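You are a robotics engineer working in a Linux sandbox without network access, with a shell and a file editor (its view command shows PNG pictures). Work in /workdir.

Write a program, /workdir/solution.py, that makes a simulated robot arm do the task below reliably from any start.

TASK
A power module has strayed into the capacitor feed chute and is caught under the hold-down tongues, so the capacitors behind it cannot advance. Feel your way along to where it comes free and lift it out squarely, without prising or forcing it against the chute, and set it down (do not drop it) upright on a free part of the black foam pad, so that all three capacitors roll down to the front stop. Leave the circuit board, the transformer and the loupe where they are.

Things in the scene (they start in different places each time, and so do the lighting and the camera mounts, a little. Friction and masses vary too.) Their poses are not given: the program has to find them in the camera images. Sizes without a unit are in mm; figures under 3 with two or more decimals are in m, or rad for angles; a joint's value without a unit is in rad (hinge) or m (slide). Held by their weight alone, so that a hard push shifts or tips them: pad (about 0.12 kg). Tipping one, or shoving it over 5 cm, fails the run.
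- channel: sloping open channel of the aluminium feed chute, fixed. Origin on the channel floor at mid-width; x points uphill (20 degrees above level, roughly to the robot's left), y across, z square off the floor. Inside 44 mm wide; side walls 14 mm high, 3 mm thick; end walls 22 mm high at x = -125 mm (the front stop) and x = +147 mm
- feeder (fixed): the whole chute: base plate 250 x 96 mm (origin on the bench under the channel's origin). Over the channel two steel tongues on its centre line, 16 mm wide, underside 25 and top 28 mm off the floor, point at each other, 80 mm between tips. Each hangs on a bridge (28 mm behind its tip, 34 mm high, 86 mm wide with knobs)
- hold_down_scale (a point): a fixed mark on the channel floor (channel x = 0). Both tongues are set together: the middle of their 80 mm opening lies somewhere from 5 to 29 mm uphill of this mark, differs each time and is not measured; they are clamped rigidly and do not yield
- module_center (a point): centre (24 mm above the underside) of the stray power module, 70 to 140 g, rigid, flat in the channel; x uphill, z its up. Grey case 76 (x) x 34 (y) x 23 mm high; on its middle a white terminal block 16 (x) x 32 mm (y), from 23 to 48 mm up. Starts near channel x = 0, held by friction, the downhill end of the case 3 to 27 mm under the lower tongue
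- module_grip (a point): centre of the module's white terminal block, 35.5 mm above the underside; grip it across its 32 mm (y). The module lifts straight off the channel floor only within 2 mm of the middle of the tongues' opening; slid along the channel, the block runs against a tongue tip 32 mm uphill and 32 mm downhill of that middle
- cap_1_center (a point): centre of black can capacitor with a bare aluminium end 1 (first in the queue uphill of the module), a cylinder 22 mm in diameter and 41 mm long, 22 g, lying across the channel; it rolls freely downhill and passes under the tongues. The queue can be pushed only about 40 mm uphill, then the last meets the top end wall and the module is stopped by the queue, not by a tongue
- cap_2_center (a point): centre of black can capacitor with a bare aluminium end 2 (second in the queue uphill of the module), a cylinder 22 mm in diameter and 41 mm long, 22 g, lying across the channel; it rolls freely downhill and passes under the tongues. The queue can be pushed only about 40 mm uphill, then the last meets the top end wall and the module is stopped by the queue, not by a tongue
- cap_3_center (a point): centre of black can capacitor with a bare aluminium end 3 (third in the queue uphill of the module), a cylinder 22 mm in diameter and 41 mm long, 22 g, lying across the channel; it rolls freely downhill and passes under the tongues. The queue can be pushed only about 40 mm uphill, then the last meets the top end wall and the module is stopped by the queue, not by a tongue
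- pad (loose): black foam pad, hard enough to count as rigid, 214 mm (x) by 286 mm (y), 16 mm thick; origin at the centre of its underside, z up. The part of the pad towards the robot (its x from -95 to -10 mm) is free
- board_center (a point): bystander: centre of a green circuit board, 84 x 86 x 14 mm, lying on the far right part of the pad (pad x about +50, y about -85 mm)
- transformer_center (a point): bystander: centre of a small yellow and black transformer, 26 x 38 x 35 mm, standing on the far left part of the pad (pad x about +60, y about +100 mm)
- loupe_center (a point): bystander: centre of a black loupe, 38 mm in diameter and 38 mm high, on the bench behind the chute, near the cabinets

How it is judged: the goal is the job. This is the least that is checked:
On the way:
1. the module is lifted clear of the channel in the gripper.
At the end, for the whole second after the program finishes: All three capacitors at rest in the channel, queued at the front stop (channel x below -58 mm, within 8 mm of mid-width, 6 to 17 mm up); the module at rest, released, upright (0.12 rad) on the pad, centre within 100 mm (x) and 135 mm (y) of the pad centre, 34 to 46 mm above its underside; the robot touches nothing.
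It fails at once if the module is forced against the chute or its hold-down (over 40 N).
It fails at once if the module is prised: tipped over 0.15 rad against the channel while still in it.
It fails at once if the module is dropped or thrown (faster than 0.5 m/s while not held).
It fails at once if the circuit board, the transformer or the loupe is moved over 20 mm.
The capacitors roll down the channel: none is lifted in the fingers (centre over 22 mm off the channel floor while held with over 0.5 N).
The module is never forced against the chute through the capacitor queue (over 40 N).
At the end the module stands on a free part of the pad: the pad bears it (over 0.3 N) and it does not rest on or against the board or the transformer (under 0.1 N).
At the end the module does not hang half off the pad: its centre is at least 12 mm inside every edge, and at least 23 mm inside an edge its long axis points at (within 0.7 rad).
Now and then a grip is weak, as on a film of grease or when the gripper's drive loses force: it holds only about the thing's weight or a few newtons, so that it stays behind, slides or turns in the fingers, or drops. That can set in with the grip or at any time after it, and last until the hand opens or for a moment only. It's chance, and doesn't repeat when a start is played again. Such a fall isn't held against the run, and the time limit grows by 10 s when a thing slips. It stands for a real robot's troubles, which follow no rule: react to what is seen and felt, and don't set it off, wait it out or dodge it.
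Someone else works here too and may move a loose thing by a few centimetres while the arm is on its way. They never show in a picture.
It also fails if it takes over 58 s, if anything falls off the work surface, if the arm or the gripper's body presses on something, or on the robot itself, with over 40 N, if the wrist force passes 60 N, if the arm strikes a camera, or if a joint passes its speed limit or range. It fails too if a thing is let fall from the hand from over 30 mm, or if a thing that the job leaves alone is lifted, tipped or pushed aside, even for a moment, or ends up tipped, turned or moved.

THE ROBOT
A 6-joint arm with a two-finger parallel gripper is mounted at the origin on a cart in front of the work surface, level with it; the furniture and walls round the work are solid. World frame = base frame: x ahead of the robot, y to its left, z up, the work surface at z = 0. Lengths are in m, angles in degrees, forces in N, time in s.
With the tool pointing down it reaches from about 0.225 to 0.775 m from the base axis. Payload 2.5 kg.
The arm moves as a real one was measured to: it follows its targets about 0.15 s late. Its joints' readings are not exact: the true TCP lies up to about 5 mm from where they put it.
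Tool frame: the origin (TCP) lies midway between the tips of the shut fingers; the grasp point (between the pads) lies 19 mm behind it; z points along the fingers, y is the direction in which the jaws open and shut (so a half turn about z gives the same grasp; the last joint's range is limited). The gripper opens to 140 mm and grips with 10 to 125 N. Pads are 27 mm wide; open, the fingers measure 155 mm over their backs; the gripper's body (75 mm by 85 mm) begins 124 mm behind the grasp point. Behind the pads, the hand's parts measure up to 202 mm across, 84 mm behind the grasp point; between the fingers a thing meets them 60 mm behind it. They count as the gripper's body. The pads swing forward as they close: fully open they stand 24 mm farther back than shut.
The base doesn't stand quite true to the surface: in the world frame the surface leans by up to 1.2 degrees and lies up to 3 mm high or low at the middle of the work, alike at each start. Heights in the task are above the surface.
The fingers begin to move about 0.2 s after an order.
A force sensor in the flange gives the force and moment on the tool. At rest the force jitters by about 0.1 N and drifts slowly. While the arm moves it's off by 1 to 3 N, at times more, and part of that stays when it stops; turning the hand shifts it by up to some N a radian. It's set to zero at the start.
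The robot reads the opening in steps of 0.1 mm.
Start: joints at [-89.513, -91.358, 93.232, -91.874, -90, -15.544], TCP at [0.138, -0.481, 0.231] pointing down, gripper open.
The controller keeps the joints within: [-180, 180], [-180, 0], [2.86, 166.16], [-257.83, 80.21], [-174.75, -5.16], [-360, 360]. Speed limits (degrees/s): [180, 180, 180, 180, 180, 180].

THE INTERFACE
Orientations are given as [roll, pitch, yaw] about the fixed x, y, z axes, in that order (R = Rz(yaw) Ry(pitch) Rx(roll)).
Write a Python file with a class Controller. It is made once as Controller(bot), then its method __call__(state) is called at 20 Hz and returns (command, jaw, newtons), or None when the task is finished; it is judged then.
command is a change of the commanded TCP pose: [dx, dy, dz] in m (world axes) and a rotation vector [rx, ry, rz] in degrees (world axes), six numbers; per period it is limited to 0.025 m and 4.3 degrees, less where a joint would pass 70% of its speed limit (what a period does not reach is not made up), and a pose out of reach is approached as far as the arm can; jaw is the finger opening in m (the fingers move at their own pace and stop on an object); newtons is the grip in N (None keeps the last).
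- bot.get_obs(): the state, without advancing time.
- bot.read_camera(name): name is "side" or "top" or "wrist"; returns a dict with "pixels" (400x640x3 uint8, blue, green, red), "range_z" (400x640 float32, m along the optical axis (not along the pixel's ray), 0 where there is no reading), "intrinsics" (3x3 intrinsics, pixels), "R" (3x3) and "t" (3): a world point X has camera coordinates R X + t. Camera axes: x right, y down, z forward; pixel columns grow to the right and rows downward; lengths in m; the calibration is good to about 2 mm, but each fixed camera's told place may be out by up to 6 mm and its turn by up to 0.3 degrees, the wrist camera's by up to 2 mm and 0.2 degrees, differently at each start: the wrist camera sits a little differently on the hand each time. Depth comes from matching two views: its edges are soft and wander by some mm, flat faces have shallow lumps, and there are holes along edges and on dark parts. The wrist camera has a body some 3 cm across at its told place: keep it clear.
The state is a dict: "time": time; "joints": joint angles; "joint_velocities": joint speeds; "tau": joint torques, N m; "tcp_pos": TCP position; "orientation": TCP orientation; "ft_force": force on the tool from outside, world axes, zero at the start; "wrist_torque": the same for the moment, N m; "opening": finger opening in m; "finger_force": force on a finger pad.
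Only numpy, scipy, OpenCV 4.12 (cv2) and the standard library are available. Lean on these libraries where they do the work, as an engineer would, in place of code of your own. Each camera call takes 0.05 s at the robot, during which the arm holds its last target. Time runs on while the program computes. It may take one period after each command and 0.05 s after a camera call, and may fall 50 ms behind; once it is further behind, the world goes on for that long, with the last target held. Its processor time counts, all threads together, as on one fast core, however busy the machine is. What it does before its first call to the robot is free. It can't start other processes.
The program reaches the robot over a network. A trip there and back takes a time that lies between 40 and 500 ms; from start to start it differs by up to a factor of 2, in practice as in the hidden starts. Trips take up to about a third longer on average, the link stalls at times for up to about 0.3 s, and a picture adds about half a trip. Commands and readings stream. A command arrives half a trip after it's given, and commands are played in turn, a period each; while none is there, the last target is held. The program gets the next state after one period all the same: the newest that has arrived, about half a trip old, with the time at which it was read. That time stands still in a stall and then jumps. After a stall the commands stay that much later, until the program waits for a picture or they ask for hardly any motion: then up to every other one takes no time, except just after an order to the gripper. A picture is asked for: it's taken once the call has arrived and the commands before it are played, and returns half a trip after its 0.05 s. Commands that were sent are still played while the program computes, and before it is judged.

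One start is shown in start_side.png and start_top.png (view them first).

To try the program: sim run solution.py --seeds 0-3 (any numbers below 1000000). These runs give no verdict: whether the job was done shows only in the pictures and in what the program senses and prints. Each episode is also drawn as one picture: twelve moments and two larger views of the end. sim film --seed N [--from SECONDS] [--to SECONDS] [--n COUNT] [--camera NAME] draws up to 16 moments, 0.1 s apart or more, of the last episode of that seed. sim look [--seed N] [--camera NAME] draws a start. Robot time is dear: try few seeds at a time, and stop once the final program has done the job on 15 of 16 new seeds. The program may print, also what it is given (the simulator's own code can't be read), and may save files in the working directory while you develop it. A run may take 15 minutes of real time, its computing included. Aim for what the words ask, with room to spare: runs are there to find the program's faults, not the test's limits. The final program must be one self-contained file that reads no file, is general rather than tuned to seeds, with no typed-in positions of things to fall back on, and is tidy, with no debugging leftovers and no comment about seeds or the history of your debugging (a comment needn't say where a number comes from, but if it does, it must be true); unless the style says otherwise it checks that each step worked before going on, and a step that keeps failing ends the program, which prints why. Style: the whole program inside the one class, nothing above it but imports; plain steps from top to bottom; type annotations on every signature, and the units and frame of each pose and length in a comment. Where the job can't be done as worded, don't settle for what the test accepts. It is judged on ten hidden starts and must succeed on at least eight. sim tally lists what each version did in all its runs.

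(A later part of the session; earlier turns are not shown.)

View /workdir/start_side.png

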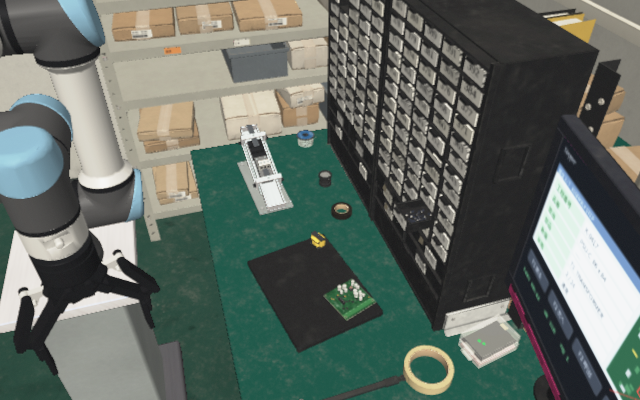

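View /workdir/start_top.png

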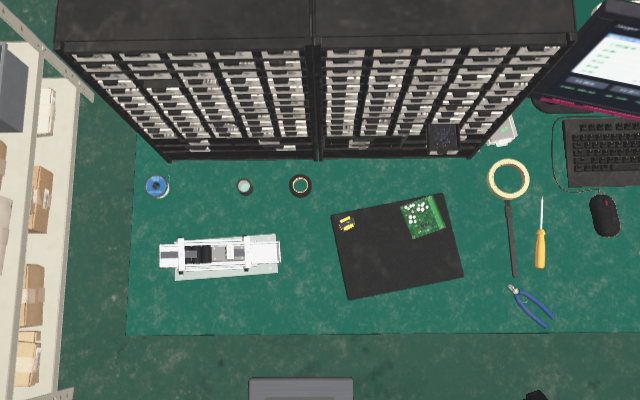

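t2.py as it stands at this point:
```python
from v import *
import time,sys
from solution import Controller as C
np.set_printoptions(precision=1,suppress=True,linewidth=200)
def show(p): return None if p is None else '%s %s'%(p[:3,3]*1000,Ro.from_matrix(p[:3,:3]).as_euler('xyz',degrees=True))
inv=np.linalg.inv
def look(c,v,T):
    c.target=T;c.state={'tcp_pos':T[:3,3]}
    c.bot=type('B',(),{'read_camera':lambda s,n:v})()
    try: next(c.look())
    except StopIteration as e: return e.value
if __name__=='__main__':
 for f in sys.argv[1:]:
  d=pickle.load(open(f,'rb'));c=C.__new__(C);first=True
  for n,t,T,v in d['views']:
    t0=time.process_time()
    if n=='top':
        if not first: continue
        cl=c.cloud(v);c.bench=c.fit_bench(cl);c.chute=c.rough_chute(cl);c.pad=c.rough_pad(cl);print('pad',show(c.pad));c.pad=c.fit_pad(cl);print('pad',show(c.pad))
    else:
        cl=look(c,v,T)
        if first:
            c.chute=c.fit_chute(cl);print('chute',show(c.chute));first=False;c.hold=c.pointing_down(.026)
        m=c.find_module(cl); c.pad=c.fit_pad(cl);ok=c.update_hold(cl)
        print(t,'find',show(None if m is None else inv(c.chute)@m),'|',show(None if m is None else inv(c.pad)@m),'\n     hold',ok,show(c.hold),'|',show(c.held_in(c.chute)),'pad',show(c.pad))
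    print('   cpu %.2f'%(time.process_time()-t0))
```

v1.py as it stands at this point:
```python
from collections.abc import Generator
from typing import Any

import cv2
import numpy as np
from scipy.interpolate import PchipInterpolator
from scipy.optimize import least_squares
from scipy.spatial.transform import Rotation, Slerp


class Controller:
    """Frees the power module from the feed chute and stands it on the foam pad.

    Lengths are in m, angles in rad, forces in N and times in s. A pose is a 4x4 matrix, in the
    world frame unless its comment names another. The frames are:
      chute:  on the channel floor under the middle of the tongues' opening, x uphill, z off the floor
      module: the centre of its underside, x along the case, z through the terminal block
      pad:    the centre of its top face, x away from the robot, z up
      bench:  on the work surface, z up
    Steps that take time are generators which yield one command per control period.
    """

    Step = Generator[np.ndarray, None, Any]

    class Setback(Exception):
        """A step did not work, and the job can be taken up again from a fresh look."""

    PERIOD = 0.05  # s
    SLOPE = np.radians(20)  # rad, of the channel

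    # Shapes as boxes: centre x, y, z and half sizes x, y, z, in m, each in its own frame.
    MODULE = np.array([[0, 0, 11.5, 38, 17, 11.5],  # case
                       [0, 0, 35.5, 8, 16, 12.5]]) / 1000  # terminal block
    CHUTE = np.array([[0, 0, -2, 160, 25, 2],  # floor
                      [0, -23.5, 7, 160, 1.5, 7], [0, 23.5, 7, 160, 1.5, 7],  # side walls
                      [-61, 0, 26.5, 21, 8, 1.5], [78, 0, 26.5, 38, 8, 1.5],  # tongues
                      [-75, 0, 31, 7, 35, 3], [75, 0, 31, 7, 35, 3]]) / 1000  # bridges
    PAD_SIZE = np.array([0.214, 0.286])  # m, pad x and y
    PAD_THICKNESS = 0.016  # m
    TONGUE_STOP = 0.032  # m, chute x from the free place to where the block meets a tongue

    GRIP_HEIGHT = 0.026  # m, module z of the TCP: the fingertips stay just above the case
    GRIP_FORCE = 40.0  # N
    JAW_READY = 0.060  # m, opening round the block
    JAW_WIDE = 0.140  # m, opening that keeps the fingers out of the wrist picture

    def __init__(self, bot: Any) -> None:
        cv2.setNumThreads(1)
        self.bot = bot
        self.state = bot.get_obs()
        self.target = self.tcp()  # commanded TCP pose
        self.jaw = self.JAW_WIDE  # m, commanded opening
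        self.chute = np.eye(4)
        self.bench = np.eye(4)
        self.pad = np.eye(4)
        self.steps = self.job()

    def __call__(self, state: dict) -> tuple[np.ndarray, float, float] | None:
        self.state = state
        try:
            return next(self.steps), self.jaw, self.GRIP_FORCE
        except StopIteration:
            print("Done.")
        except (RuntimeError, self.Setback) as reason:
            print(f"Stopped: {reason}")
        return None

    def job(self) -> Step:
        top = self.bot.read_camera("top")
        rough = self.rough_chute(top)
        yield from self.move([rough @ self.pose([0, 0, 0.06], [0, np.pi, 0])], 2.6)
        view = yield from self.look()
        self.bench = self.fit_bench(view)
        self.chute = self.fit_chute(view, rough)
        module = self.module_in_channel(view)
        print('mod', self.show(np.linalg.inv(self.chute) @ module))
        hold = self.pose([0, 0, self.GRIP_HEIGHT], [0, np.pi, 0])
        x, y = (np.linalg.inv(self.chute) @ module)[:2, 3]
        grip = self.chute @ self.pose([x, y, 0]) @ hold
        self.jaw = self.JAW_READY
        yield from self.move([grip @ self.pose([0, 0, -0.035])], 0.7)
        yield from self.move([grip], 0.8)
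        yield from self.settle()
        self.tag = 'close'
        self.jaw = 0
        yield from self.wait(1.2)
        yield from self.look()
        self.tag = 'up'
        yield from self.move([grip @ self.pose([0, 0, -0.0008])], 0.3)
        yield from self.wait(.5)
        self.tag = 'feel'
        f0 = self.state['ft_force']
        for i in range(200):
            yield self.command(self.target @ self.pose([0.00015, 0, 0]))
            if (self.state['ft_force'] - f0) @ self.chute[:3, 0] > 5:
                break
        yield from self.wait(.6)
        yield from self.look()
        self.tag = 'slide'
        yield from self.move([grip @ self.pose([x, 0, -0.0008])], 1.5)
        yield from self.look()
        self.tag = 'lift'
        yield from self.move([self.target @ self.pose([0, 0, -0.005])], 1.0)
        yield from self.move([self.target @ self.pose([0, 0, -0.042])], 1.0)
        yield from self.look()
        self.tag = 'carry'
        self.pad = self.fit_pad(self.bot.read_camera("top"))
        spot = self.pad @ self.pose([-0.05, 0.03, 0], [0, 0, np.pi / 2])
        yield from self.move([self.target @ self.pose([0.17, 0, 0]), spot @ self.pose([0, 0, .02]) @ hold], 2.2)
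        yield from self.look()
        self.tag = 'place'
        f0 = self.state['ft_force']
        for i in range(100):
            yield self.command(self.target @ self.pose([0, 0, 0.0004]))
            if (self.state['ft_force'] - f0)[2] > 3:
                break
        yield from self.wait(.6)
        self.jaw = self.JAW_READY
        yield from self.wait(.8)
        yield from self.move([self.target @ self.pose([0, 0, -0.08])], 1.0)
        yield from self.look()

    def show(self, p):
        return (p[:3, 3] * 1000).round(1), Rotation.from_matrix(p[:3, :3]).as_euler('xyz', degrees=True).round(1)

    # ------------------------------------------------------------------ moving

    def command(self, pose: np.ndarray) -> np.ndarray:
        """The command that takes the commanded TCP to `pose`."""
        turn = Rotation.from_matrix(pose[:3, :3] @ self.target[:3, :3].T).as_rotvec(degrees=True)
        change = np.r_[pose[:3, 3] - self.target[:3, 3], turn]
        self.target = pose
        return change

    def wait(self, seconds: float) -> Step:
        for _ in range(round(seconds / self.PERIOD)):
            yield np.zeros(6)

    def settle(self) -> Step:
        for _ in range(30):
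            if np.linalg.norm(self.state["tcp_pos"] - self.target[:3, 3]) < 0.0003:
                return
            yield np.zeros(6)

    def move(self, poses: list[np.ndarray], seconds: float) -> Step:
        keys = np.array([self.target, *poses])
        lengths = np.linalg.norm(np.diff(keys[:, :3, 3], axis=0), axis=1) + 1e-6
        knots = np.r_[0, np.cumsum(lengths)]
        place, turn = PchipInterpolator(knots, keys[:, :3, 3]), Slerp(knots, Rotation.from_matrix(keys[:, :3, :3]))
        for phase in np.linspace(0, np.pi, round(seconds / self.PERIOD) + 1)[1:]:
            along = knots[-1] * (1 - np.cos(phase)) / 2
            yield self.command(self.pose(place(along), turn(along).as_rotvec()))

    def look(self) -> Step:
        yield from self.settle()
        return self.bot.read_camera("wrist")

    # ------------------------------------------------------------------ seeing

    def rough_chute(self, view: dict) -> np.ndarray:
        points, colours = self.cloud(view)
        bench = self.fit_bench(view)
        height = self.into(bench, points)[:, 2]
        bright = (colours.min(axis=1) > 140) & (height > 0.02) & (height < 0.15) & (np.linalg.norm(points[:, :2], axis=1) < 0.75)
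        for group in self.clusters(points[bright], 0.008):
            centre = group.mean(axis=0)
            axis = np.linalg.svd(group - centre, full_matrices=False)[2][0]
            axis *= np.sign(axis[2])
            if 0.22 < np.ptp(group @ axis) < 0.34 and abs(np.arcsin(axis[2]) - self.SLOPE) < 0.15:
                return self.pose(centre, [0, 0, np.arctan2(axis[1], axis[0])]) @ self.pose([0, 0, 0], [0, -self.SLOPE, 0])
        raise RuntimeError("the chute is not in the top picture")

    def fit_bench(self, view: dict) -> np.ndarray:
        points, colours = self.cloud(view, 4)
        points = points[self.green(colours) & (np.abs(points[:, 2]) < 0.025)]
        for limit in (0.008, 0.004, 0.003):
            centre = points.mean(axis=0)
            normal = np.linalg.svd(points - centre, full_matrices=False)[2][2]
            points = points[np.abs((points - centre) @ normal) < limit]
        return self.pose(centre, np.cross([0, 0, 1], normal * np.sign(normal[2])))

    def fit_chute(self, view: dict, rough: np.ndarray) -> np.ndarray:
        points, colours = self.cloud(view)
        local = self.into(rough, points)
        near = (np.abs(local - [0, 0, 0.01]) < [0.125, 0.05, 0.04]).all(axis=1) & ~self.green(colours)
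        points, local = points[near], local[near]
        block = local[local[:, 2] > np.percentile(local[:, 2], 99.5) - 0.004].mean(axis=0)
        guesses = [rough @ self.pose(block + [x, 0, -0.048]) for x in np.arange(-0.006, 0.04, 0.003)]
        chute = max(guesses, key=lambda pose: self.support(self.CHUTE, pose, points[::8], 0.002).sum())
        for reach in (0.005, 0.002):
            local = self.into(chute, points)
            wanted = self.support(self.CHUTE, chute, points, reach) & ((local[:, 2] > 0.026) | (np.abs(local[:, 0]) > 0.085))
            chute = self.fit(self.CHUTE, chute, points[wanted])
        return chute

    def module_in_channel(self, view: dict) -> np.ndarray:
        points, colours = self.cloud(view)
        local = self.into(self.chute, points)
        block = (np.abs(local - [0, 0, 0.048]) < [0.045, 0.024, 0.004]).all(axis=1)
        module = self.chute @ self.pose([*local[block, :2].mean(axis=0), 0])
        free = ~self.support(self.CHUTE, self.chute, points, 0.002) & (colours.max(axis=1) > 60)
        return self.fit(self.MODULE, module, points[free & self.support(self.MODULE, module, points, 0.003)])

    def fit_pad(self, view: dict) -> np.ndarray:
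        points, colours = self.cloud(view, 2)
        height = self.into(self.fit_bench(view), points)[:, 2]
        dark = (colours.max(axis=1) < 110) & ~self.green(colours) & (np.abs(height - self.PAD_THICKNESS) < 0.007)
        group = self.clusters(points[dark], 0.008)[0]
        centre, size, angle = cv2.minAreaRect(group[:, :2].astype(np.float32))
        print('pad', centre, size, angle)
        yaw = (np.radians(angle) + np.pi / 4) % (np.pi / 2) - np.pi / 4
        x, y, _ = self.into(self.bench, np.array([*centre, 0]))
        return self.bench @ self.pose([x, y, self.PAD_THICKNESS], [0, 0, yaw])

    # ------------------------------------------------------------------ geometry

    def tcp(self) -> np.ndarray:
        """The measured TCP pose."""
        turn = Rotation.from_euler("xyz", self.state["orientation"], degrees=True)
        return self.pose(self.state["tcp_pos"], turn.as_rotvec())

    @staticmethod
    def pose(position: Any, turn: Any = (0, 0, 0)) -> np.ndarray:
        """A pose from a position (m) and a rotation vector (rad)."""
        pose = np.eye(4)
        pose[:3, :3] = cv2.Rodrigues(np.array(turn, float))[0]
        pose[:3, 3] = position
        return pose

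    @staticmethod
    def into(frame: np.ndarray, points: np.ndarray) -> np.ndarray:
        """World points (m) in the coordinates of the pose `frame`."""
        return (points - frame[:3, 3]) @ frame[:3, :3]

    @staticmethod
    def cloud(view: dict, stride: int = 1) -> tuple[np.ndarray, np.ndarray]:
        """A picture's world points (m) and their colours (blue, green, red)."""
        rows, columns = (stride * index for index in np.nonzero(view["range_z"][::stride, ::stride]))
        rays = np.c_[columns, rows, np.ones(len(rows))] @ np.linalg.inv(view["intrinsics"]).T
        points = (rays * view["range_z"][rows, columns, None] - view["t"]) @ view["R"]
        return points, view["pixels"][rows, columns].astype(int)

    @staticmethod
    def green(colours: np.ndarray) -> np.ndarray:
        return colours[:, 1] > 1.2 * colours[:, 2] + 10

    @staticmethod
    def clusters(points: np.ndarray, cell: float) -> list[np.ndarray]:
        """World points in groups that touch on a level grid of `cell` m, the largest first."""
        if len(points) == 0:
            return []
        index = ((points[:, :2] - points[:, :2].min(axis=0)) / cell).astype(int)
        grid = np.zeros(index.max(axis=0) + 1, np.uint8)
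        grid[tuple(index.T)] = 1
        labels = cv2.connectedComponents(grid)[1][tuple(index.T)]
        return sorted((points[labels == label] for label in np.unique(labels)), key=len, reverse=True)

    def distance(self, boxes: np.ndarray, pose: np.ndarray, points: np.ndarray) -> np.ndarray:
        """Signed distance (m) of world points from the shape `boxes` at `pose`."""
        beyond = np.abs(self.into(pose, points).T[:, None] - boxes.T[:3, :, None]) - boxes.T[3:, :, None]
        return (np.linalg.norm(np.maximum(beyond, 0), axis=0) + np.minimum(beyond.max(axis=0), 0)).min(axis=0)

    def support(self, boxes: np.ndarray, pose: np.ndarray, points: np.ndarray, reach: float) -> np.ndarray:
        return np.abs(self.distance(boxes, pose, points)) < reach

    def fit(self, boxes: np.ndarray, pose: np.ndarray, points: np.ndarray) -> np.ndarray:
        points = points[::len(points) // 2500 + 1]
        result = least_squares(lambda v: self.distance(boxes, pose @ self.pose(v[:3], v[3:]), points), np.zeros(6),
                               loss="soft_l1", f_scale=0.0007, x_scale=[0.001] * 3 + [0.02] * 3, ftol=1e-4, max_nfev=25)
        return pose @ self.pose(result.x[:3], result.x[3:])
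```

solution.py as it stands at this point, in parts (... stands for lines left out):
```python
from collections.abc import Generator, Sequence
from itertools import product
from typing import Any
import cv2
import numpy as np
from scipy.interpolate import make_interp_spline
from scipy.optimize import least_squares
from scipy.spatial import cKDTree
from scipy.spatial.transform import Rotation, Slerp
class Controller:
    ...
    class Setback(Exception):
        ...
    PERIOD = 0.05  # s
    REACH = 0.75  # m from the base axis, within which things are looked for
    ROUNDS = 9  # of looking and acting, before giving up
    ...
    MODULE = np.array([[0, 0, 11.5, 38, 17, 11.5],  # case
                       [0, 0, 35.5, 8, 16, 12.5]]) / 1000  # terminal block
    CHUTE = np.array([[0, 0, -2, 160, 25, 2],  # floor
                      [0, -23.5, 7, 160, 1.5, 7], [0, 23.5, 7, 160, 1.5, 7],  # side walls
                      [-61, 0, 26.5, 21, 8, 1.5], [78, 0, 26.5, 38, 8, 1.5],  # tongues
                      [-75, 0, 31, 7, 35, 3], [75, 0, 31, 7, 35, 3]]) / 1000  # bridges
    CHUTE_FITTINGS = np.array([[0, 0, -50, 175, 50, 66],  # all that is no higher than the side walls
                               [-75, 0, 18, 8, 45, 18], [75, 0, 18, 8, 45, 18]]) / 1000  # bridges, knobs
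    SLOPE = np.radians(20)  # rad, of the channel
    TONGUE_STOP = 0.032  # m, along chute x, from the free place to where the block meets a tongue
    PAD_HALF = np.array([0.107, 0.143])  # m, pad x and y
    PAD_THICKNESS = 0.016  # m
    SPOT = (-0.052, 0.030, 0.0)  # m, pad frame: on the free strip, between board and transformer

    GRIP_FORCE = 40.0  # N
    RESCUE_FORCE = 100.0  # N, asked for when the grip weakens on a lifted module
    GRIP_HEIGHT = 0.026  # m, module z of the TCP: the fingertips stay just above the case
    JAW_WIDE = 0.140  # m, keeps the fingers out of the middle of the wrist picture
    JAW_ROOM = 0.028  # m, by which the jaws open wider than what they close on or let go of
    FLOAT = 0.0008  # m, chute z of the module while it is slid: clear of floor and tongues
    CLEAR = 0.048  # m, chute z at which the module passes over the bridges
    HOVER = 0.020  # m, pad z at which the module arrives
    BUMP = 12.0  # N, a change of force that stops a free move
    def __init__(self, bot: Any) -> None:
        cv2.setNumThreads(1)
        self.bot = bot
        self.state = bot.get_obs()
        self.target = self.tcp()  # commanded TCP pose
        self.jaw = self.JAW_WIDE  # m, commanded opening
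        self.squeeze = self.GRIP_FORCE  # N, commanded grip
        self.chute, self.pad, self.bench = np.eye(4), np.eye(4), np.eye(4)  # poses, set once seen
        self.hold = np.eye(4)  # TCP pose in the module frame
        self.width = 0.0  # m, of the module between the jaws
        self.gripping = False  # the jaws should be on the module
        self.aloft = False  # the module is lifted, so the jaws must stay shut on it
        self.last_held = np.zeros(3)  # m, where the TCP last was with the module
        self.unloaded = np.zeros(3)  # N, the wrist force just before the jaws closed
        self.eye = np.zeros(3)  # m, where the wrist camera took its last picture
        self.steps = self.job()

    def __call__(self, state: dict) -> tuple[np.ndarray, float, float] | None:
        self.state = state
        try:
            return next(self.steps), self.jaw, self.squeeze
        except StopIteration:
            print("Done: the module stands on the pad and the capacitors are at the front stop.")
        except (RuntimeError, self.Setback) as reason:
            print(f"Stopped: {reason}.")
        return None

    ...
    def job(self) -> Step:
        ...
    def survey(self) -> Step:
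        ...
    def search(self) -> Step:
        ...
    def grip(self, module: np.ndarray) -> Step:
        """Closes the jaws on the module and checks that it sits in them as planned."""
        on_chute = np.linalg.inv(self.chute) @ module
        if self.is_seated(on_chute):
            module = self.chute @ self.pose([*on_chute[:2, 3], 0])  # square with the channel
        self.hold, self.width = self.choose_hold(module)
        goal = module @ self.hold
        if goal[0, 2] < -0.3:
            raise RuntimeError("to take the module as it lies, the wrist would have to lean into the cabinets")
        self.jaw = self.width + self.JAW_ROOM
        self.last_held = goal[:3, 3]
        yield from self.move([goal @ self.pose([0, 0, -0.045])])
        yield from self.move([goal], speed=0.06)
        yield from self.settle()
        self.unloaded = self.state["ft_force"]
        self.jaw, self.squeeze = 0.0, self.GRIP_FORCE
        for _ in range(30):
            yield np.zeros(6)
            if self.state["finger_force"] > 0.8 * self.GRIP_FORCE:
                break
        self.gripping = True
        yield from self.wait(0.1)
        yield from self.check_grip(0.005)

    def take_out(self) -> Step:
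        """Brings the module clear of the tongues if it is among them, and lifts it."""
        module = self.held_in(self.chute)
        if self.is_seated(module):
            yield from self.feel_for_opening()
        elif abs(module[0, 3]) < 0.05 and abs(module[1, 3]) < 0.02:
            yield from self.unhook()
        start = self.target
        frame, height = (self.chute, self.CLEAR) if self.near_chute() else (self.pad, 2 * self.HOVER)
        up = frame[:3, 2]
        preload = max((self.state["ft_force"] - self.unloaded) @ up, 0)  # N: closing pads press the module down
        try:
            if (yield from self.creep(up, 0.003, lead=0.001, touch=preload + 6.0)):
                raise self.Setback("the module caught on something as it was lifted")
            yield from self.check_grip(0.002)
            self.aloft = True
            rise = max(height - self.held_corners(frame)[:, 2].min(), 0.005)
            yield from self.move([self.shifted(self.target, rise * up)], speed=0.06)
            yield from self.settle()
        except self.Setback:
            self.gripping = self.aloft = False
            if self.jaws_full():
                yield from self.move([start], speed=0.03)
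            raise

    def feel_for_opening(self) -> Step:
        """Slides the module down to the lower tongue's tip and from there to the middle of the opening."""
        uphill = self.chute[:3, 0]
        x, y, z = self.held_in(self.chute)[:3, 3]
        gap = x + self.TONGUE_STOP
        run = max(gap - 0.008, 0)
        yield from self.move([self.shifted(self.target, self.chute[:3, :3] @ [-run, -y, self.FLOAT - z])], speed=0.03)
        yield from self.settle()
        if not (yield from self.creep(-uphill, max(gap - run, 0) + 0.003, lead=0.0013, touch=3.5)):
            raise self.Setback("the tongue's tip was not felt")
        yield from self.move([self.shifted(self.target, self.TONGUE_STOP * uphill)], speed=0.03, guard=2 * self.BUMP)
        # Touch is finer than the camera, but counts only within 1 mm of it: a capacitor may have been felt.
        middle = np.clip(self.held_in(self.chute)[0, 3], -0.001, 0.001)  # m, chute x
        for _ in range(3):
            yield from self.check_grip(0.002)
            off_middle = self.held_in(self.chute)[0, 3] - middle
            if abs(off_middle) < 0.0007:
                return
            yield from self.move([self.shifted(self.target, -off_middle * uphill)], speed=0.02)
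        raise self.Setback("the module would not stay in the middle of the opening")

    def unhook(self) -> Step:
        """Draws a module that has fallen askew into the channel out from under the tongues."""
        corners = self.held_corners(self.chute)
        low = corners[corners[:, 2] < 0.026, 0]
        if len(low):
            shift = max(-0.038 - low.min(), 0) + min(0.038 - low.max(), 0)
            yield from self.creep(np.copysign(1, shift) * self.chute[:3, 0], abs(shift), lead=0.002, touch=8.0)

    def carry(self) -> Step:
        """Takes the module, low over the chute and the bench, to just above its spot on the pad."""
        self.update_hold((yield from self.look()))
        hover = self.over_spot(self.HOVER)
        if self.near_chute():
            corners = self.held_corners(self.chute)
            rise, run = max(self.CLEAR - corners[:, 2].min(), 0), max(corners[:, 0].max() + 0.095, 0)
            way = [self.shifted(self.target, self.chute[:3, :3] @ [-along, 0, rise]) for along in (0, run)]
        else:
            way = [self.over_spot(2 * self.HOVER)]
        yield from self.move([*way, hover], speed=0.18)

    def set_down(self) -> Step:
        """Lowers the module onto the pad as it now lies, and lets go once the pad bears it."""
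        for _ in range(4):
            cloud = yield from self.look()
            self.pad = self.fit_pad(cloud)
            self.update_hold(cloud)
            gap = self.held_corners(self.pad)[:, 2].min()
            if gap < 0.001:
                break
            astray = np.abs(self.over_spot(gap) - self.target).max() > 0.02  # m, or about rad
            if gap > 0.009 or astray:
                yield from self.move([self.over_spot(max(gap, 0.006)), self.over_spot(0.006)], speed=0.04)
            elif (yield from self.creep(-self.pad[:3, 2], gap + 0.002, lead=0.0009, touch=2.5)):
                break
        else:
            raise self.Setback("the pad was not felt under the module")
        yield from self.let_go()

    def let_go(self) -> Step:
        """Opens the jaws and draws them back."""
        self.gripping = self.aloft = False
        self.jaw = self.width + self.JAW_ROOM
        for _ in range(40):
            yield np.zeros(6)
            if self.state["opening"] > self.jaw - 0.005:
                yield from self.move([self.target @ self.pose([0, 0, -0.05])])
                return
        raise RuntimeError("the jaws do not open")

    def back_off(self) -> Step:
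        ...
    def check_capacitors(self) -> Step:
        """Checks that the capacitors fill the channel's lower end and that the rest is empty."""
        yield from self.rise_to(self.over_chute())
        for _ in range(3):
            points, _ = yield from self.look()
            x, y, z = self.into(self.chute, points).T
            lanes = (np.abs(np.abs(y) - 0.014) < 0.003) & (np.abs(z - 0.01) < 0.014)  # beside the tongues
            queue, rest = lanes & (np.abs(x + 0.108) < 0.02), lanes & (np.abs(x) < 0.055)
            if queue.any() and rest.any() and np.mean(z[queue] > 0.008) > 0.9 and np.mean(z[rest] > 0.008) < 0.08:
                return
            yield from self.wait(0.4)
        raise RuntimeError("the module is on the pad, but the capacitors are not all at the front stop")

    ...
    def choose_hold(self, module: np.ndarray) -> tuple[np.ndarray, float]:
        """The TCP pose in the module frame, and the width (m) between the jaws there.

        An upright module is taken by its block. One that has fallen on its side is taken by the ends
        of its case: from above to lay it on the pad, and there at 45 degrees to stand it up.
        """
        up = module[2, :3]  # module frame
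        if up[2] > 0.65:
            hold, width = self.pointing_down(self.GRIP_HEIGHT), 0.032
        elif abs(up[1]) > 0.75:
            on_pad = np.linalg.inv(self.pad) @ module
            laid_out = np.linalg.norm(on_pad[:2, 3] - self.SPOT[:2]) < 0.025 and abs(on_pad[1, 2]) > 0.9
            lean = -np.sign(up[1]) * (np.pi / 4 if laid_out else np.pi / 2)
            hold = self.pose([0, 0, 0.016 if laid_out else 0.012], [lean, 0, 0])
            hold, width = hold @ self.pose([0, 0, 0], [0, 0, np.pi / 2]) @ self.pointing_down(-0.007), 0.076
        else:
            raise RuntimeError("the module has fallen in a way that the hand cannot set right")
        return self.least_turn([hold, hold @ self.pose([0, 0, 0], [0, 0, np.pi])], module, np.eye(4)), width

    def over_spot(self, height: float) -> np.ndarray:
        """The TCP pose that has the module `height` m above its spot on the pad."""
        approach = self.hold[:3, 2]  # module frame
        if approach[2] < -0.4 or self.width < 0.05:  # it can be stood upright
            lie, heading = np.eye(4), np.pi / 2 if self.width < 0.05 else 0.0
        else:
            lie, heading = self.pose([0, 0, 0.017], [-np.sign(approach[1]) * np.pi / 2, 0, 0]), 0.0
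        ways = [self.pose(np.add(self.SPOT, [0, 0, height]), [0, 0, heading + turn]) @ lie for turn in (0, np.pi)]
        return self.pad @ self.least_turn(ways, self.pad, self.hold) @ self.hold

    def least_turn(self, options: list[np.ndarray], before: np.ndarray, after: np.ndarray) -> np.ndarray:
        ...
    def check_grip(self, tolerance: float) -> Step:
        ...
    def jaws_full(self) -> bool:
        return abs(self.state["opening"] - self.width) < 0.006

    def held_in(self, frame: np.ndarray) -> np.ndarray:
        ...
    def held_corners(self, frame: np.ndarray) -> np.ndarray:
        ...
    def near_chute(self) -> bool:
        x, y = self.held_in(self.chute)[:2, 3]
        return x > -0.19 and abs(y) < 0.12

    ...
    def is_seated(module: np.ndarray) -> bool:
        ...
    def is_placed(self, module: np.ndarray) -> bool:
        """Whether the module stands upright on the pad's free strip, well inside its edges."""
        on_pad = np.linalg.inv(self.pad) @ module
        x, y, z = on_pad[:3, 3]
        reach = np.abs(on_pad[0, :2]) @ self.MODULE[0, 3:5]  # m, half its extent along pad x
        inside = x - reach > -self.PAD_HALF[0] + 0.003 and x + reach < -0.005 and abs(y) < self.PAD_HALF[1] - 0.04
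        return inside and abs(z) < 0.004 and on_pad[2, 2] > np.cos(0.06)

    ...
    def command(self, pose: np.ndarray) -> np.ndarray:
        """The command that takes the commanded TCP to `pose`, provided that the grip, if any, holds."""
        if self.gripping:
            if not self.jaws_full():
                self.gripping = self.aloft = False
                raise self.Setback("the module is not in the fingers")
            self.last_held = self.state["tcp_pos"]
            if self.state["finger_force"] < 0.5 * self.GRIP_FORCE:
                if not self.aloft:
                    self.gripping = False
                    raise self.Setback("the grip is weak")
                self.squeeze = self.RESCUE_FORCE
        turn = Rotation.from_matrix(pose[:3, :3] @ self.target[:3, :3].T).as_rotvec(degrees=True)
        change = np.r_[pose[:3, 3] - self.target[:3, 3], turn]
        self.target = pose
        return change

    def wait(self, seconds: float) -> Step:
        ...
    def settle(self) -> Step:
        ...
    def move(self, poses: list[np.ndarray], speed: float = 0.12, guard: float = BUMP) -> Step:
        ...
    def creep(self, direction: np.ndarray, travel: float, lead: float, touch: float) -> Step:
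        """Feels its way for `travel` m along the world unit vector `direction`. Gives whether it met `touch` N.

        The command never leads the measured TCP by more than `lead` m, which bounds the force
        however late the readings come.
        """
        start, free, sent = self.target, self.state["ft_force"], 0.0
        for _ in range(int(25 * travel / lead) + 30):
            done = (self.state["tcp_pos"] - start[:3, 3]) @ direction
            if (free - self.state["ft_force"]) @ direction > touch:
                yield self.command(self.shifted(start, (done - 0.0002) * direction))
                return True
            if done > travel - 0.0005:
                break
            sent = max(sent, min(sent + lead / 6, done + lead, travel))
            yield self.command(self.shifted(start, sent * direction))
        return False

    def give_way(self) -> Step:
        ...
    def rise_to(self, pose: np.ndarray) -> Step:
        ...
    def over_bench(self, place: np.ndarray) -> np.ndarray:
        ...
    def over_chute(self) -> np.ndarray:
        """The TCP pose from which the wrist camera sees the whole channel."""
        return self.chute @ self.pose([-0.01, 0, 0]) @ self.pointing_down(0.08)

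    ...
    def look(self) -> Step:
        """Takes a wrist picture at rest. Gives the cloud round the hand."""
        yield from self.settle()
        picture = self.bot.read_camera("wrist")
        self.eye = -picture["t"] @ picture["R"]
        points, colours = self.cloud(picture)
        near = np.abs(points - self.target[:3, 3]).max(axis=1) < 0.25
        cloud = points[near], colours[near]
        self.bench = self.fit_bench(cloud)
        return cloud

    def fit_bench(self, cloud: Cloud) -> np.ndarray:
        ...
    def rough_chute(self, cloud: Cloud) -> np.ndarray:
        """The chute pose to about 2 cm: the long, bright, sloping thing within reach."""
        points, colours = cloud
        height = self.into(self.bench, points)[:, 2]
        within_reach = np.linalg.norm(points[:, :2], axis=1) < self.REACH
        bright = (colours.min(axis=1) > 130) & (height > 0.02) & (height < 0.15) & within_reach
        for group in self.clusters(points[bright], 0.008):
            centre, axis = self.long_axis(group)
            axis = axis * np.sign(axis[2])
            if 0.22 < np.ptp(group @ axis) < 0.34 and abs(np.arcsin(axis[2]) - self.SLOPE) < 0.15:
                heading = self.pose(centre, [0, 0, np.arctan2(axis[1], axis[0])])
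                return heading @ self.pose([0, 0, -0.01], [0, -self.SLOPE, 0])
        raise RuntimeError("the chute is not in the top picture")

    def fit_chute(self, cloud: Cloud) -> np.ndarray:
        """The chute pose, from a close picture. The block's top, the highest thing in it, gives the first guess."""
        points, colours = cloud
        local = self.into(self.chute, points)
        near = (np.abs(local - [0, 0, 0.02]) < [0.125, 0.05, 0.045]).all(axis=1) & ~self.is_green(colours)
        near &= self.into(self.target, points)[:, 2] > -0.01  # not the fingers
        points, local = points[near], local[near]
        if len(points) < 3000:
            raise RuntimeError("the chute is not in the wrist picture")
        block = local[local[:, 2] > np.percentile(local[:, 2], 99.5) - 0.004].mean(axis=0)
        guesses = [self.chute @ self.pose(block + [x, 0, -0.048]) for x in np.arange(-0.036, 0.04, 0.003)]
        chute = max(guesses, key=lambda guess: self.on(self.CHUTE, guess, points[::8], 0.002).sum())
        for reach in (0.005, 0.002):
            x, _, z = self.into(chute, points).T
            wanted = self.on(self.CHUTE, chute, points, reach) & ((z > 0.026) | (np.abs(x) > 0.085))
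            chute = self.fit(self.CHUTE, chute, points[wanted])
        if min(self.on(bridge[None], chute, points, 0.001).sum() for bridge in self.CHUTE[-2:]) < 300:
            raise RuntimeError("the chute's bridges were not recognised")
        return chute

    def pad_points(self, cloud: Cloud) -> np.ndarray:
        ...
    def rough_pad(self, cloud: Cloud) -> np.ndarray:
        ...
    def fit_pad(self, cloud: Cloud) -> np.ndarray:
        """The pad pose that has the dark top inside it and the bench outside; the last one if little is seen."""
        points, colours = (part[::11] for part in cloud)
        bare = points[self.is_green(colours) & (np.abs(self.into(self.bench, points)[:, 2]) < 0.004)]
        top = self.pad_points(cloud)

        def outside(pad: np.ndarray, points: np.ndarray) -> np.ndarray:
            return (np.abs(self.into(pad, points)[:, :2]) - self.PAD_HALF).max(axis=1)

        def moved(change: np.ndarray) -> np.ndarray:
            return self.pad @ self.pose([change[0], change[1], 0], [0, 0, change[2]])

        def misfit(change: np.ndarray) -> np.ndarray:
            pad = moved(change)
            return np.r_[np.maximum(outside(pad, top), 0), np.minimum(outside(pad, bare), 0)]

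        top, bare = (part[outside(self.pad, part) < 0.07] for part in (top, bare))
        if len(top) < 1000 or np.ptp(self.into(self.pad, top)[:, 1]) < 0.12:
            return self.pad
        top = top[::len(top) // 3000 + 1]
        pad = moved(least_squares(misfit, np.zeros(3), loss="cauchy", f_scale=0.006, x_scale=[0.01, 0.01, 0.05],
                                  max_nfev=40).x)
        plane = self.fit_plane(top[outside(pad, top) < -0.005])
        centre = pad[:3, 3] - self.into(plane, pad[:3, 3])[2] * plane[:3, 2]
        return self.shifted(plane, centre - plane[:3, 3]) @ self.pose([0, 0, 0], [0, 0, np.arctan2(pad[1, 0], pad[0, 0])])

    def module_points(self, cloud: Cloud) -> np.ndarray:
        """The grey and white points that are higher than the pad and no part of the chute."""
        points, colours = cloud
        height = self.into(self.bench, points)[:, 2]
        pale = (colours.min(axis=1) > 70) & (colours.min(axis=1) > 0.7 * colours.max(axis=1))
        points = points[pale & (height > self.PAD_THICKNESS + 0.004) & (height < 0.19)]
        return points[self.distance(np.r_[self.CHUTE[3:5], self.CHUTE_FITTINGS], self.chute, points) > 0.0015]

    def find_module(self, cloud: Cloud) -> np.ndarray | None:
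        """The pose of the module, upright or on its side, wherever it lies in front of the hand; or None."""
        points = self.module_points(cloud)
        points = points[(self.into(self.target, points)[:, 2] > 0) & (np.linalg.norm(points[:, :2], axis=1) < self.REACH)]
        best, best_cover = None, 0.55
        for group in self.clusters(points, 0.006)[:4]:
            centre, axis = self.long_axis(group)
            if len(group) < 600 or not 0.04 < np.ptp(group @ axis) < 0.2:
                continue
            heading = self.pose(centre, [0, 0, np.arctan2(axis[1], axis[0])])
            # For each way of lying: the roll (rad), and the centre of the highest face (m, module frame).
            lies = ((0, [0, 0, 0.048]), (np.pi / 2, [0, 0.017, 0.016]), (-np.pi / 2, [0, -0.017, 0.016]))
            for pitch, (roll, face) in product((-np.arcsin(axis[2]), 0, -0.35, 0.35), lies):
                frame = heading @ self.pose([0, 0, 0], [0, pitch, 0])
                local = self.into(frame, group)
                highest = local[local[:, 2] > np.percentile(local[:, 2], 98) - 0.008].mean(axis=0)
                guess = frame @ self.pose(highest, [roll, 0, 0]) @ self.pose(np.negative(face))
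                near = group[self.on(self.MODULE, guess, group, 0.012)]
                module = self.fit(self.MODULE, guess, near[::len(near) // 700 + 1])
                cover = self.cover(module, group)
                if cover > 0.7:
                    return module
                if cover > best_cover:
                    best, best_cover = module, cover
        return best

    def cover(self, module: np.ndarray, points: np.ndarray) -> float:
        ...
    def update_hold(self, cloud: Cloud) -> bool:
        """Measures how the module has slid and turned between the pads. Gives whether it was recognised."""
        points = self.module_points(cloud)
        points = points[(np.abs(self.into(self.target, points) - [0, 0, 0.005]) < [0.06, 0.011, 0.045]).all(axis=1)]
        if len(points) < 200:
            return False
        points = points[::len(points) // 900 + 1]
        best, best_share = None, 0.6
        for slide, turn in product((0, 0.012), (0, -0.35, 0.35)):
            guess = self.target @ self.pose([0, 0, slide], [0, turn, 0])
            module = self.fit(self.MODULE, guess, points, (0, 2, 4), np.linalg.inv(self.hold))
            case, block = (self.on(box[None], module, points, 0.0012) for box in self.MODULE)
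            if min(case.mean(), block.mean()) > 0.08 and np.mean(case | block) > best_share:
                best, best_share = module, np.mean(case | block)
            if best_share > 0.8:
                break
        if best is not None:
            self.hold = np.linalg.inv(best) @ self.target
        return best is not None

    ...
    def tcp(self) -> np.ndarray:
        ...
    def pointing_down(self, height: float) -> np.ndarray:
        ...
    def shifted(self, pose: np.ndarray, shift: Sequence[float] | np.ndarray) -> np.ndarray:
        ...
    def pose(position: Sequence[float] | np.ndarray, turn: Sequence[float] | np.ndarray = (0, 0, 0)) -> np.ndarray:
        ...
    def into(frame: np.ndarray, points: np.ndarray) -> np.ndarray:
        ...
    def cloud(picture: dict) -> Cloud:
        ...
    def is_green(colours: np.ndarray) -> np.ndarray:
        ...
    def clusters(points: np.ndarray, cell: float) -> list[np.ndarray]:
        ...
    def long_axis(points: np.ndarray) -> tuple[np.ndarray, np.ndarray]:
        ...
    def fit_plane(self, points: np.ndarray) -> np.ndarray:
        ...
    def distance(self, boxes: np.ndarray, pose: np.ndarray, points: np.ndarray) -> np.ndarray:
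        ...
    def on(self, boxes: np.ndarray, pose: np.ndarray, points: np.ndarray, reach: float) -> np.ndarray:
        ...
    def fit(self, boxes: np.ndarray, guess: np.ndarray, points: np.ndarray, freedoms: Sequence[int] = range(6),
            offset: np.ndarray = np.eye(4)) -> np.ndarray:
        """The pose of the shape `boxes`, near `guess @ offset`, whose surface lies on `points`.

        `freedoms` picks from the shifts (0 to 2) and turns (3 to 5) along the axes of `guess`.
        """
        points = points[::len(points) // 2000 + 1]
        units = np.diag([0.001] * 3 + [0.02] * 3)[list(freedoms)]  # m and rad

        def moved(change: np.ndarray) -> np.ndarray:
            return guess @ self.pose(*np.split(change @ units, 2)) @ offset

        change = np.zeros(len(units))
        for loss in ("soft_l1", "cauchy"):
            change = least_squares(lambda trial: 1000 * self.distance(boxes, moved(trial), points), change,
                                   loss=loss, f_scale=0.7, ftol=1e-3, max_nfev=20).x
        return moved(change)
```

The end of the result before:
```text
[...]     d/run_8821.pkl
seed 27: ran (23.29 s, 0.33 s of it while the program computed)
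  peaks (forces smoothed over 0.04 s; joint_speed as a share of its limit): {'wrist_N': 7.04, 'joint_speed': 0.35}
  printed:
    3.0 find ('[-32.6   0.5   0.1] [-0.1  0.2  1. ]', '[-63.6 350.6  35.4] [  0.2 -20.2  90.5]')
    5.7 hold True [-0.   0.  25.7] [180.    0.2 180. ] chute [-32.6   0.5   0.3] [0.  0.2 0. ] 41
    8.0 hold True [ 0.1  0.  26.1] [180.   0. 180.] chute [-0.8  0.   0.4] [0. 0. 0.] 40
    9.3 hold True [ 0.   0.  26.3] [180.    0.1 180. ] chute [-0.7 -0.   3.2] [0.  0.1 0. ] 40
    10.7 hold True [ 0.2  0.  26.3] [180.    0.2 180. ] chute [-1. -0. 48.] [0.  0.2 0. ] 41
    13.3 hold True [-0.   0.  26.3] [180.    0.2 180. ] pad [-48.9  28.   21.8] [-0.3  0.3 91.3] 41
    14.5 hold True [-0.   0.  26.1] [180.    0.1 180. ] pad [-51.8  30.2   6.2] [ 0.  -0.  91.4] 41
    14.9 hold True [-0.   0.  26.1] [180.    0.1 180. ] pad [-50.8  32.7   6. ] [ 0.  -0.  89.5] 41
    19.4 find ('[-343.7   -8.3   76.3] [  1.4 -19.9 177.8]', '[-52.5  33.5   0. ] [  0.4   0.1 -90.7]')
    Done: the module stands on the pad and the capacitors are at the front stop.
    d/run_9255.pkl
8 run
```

```bash
cd /workdir; python3 - <<'E'
s=open('solution.py').read()
def r(a,b,n=1):
    global s
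    assert s.count(a)>=1,a
    s=s.replace(a,b)
r('''            if self.state["finger_force"] < 0.5 * self.GRIP_FORCE:
                if not self.aloft:
                    self.gripping = False
                    raise self.Setback("the grip is weak")
                self.squeeze = self.RESCUE_FORCE
''','''            if not self.aloft and self.state["finger_force"] < 0.5 * self.GRIP_FORCE:
                self.gripping = False
                raise self.Setback("the grip is weak")
''')
r("self.jaw, self.squeeze = 0.0, self.GRIP_FORCE","self.jaw = 0.0")
r("self.jaw, self.squeeze","self.jaw, self.GRIP_FORCE")
r("    RESCUE_FORCE = 100.0  # N, asked for when the grip weakens on a lifted module\n","")
r("        self.squeeze = self.GRIP_FORCE  # N, commanded grip\n","")
r('''            gap = self.held_corners(self.pad)[:, 2].min()
            if gap < 0.001:
                break
            astray = np.abs(self.over_spot(gap) - self.target).max() > 0.02  # m, or about rad
''','''            module = self.held_in(self.pad)
            gap = self.held_corners(self.pad)[:, 2].min()  # m, pad z
            if gap < 0.001:
                break
            tilt = np.linalg.norm((np.linalg.inv(self.pad) @ self.over_spot(0) @ np.linalg.inv(self.hold) - module)[2, :3])
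            astray = tilt > 0.03 or np.linalg.norm(module[:2, 3] - self.SPOT[:2]) > 0.02  # rad; m, pad frame
''')
r('''            tilt = np.linalg.norm((np.linalg.inv(self.pad) @ self.over_spot(0) @ np.linalg.inv(self.hold) - module)[2, :3])
''','''            tilt = np.arccos(min(np.abs(module[2, :3]).max(), 1))  # rad, of its lowest face
''')
r('''        change = np.zeros(len(units))
''','''        def misfit(change: np.ndarray) -> np.ndarray:
            return 1000 * self.distance(boxes, moved(change), points)  # mm

        best = np.zeros(len(units))
''')
r('''            change = least_squares(lambda trial: 1000 * self.distance(boxes, moved(trial), points), change,
                                   loss=loss, f_scale=0.7, ftol=1e-3, max_nfev=20).x
        return moved(change)''','''            best = least_squares(misfit, best, loss=loss, f_scale=0.7, ftol=1e-3, max_nfev=20).x
        return moved(best)''')
# units and frames
r("        goal = module @ self.hold\n","        goal = module @ self.hold  # TCP pose\n")
r("goal @ self.pose([0, 0, -0.045])])","goal @ self.pose([0, 0, -0.045])])  # m, tool frame: stand off first")
r("self.move([self.target @ self.pose([0, 0, -0.05])])","self.move([self.target @ self.pose([0, 0, -0.05])])  # m, tool frame")
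r("abs(module[1, 3]) < 0.02:","abs(module[1, 3]) < 0.02:  # m, chute frame: in the opening")
r("        start = self.target\n        frame, height","        start = self.target\n        # The frame along whose z it is lifted, and how high (m).\n        frame, height")
r(".min(), 0.005)\n",".min(), 0.005)  # m\n")
r("x, y, z = self.held_in(self.chute)[:3, 3]\n        gap = x + self.TONGUE_STOP\n        run = max(gap - 0.008, 0)\n        yield from self.move([self.shifted(self.target, self.chute[:3, :3] @ [-run, -y, self.FLOAT - z])], speed=0.03)",
  "x, y, z = self.held_in(self.chute)[:3, 3]  # m, chute frame\n        gap = x + self.TONGUE_STOP  # m, from the block to the tip, as seen\n        run = max(gap - 0.008, 0)  # m, covered before it starts to feel\n        floating = self.shifted(self.target, self.chute[:3, :3] @ [-run, -y, self.FLOAT - z])\n        yield from self.move([floating], speed=0.03)")
r("[0, 3] - middle\n","[0, 3] - middle  # m, chute x\n")
r("< 0.026, 0]\n","< 0.026, 0]  # m, chute x of the corners lower than the tongues\n")
r("low.max(), 0)\n","low.max(), 0)  # m, to 2 mm inside the tips\n")
r("            rise, run = max(self.CLEAR - corners[:, 2].min(), 0), max(corners[:, 0].max() + 0.095, 0)\n",
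  "            rise = max(self.CLEAR - corners[:, 2].min(), 0)  # m, chute z\n            run = max(corners[:, 0].max() + 0.095, 0)  # m downhill, until its tail is past the lower bridge\n")
r("x, y, z = self.into(self.chute, points).T\n            lanes","x, y, z = self.into(self.chute, points).T  # m, chute frame\n            lanes")
r("            if queue.any() and rest.any() and np.mean(z[queue] > 0.008) > 0.9 and np.mean(z[rest] > 0.008) < 0.08:","            filled = z > 0.008\n            if queue.any() and rest.any() and filled[queue].mean() > 0.9 and filled[rest].mean() < 0.08:")
r("        up = module[2, :3]  # module frame","        up = module[2, :3]  # the world's z in the module frame")
r("(np.pi / 4 if laid_out else np.pi / 2)\n","(np.pi / 4 if laid_out else np.pi / 2)  # rad, about module x\n")
r("0.012], [lean, 0, 0])\n","0.012], [lean, 0, 0])  # m, module frame: in the case\n")
r("        approach = self.hold[:3, 2]  # module frame\n","        approach = self.hold[:3, 2]  # the fingers' direction in the module frame\n        # How the module is to lie on a level frame (a pose), and that frame's heading (rad, from pad x).\n")
r("        x, y = self.held_in(self.chute)[:2, 3]\n","        x, y = self.held_in(self.chute)[:2, 3]  # m, chute frame\n")
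r("        x, y, z = on_pad[:3, 3]\n","        x, y, z = on_pad[:3, 3]  # m, pad frame\n")
r("        return abs(self.state[\"opening\"] - self.width) < 0.006","        return abs(self.state[\"opening\"] - self.width) < 0.006  # m")
r("            done = (self.state[\"tcp_pos\"] - start[:3, 3]) @ direction\n","            done = (self.state[\"tcp_pos\"] - start[:3, 3]) @ direction  # m measured, where `sent` is m commanded\n")
r("@ self.pointing_down(0.08)","@ self.pointing_down(0.08)  # m, chute frame")
r("max(axis=1) < 0.25\n","max(axis=1) < 0.25  # m\n")
r("        height = self.into(self.bench, points)[:, 2]\n","        height = self.into(self.bench, points)[:, 2]  # m, bench z\n")
r("        local = self.into(self.chute, points)\n","        local = self.into(self.chute, points)  # m, rough chute frame\n")
r("            x, _, z = self.into(chute, points).T\n","            x, _, z = self.into(chute, points).T  # m; tongues, bridges and the channel's ends are clear of the load\n")
r("        points = points[(np.abs(self.into(self.target, points) - [0, 0, 0.005]) < [0.06, 0.011, 0.045]).all(axis=1)]",
  "        local = self.into(self.target, points)  # m, tool frame\n        points = points[(np.abs(local - [0, 0, 0.005]) < [0.06, 0.011, 0.045]).all(axis=1)]  # between the pads")
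r("(0, -0.35, 0.35)):\n            guess","(0, -0.35, 0.35)):  # m along tool z, rad about tool y\n            guess")
r("        return self.shifted(plane, centre - plane[:3, 3]) @ self.pose([0, 0, 0], [0, 0, np.arctan2(pad[1, 0], pad[0, 0])])",
  "        heading = np.arctan2(pad[1, 0], pad[0, 0])  # rad\n        return self.shifted(plane, centre - plane[:3, 3]) @ self.pose([0, 0, 0], [0, 0, heading])")
r("        points = points[(self.into(self.target, points)[:, 2] > 0) & (np.linalg.norm(points[:, :2], axis=1) < self.REACH)]",
  "        in_front = self.into(self.target, points)[:, 2] > 0\n        points = points[in_front & (np.linalg.norm(points[:, :2], axis=1) < self.REACH)]")
open('solution.py','w').write(s)
E
awk 'length>120{print FILENAME": "FNR": "length}' solution.py
cat > t5.py <<'E'
from t2 import *
rng=np.random.default_rng(0)
for f in ['1559','1345','2656','1035','6383','4602','8821','9255']:
  d=pickle.load(open('d/run_%s.pkl'%f,'rb'));c=C.__new__(C);c.chute=d['chute']
  n,t,T,v=[x for x in d['views'][1:] if x[2][1,3]<-.15][0];cl=look(c,v,T);o=[]
  for dx,dy,a in [(0,0,0),(.045,0,.1),(-.045,0,-.1),(0,.045,.15),(0,-.045,0),(.035,-.035,-.2),(-.035,.035,.2)]:
    c.pad=d['pad']@c.pose([dx,dy,.003],[0,0,a]);e=inv(d['pad'])@c.fit_pad(cl);o.append('%4.0f%4.0f%5.1f%5.1f|'%(*e[:3,3]*1e3,np.degrees(e[1,0])))
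  print(*o)
E
OPENBLAS_NUM_THREADS=1 python3 t5.py
cat > inj4.txt <<'E'

_B2 = Controller
class Controller(_B2):
    def survey(s):
        m = yield from super().survey()
        s.pad = s.pad @ s.pose([0.035, -0.025, 0], [0, 0, 0.1])
        return m
    def feel_for_opening(s):
        yield from s.move([s.shifted(s.target, s.chute[:3, :3] @ [0.025, 0, 0.0004])], speed=0.03)
        yield from s.check_grip(0.003)
        yield from super().feel_for_opening()
E
cat solution.py wrap.txt inj4.txt > dbg.py; sim run dbg.py --seeds 28
```

```text
   0  -0 -0.4  0.0|    0  -1 -0.4 -0.1|   -1   1 -0.4  0.2|   -1   0 -0.4  0.3|   -1  -3 -0.4  0.8|   -0  -2 -0.4 -0.1|   -1  -2 -0.4  0.6|
  -1   3  0.1  1.0|   -1   4  0.1  1.2|   -1   0  0.1  0.7|   -1   4  0.1  1.2|    0  -4  0.1 -0.8|   -0  -3  0.1 -1.5|    1  -0  0.1 -0.4|
   0   1 -0.0 -0.9|    1   2 -0.0 -1.3|   -1   1 -0.0 -0.2|   -1  -3 -0.0  0.9|   -2   1 -0.0  0.3|   -0  -3 -0.0 -0.0|   -1   2 -0.0  1.4|
  -0   0  0.2  0.0|   -0   4  0.2  0.7|   -1   5  0.2 -0.3|   -0  -0  0.2  0.7|    1  -3  0.2 -0.7|    1  -3  0.2 -1.0|    1   3  0.2 -0.1|
   0  -0 -0.2  0.0|   -0   1 -0.2  0.3|   -1   1 -0.2 -0.5|   -0  -2 -0.2  0.7|   -1  -6 -0.2 -0.6|   -1  -6 -0.2 -0.5|   -0   1 -0.2  0.7|
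  -0  -0  0.2 -0.0|   -1   1  0.2  0.9|   -0   2  0.2 -0.5|   -0   1  0.2  1.1|    0  -3  0.2  0.2|   -0  -1  0.2 -0.8|   -1   1  0.2  0.9|
   0  -0  0.2  0.0|   -0   0  0.2  0.0|   -1   3  0.2  0.1|   -1   2  0.2  1.2|    2  -5  0.2 -0.2|   -0  -3  0.2 -0.3|   -1   2  0.2  1.2|
   1   3  0.1 -0.2|    4   4  0.1  0.0|    1   3  0.1  0.1|   -0   1  0.1  1.6|   -1  -4  0.1  0.8|    4  -4  0.2 -0.0|   -0  -1  0.1  1.3|
seed 28: ran (29.63 s, 0.29 s of it while the program computed)
  peaks (forces smoothed over 0.04 s; joint_speed as a share of its limit): {'wrist_N': 9.64, 'joint_speed': 0.39}
  printed:
    3.2 find ('[-32.3   0.4  -0. ] [  -0.1   -0.1 -179. ]', '[137.4 424.2  34.8] [  -0.1   20.  -117.2]')
    5.8 hold True [-0.   0.  26.1] [180.    0.1 180. ] chute [-32.3   0.4  -0.1] [ 0.   0.1 -0. ] 40
    7.3 hold True [ 0.1 -0.  26.5] [180.   -0.1 180. ] chute [-7.4  0.4 -0.1] [ 0.  -0.1 -0. ] 40
    12.4 hold True [ 0.  -0.  26.5] [180.    0.2 180. ] chute [-0.5  0.   0.8] [ 0.   0.2 -0. ] 40
    13.7 hold True [-0.1 -0.  26.6] [180.   0. 180.] chute [-0.2  0.   3.7] [ 0.  0. -0.] 40
    15.1 hold True [-0.  -0.  26.6] [180.    0.4 180. ] chute [-0.6  0.  48.1] [ 0.   0.4 -0. ] 41
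    18.4 hold True [-0.3 -0.  26.6] [180.    0.3 180. ] pad [-16.    8.5  22.4] [-0.1 -0.1 96.5] 41
    20.6 hold True [-0.2 -0.  26.4] [180.    0.3 180. ] pad [-52.5  32.2   6.2] [-0.  -0.  90.4] 41
    25.1 find ('[-463.6  -20.1  118.1] [ 9.4 17.8 28.5]', '[-53.1  30.4  -0.2] [ 0.2 -0.2 90.5]')
    Done: the module stands on the pad and the capacitors are at the front stop.
    d/run_8875.pkl
seed 28 drawn, picture: /workdir/pics/film_39_28.png
1 run
```

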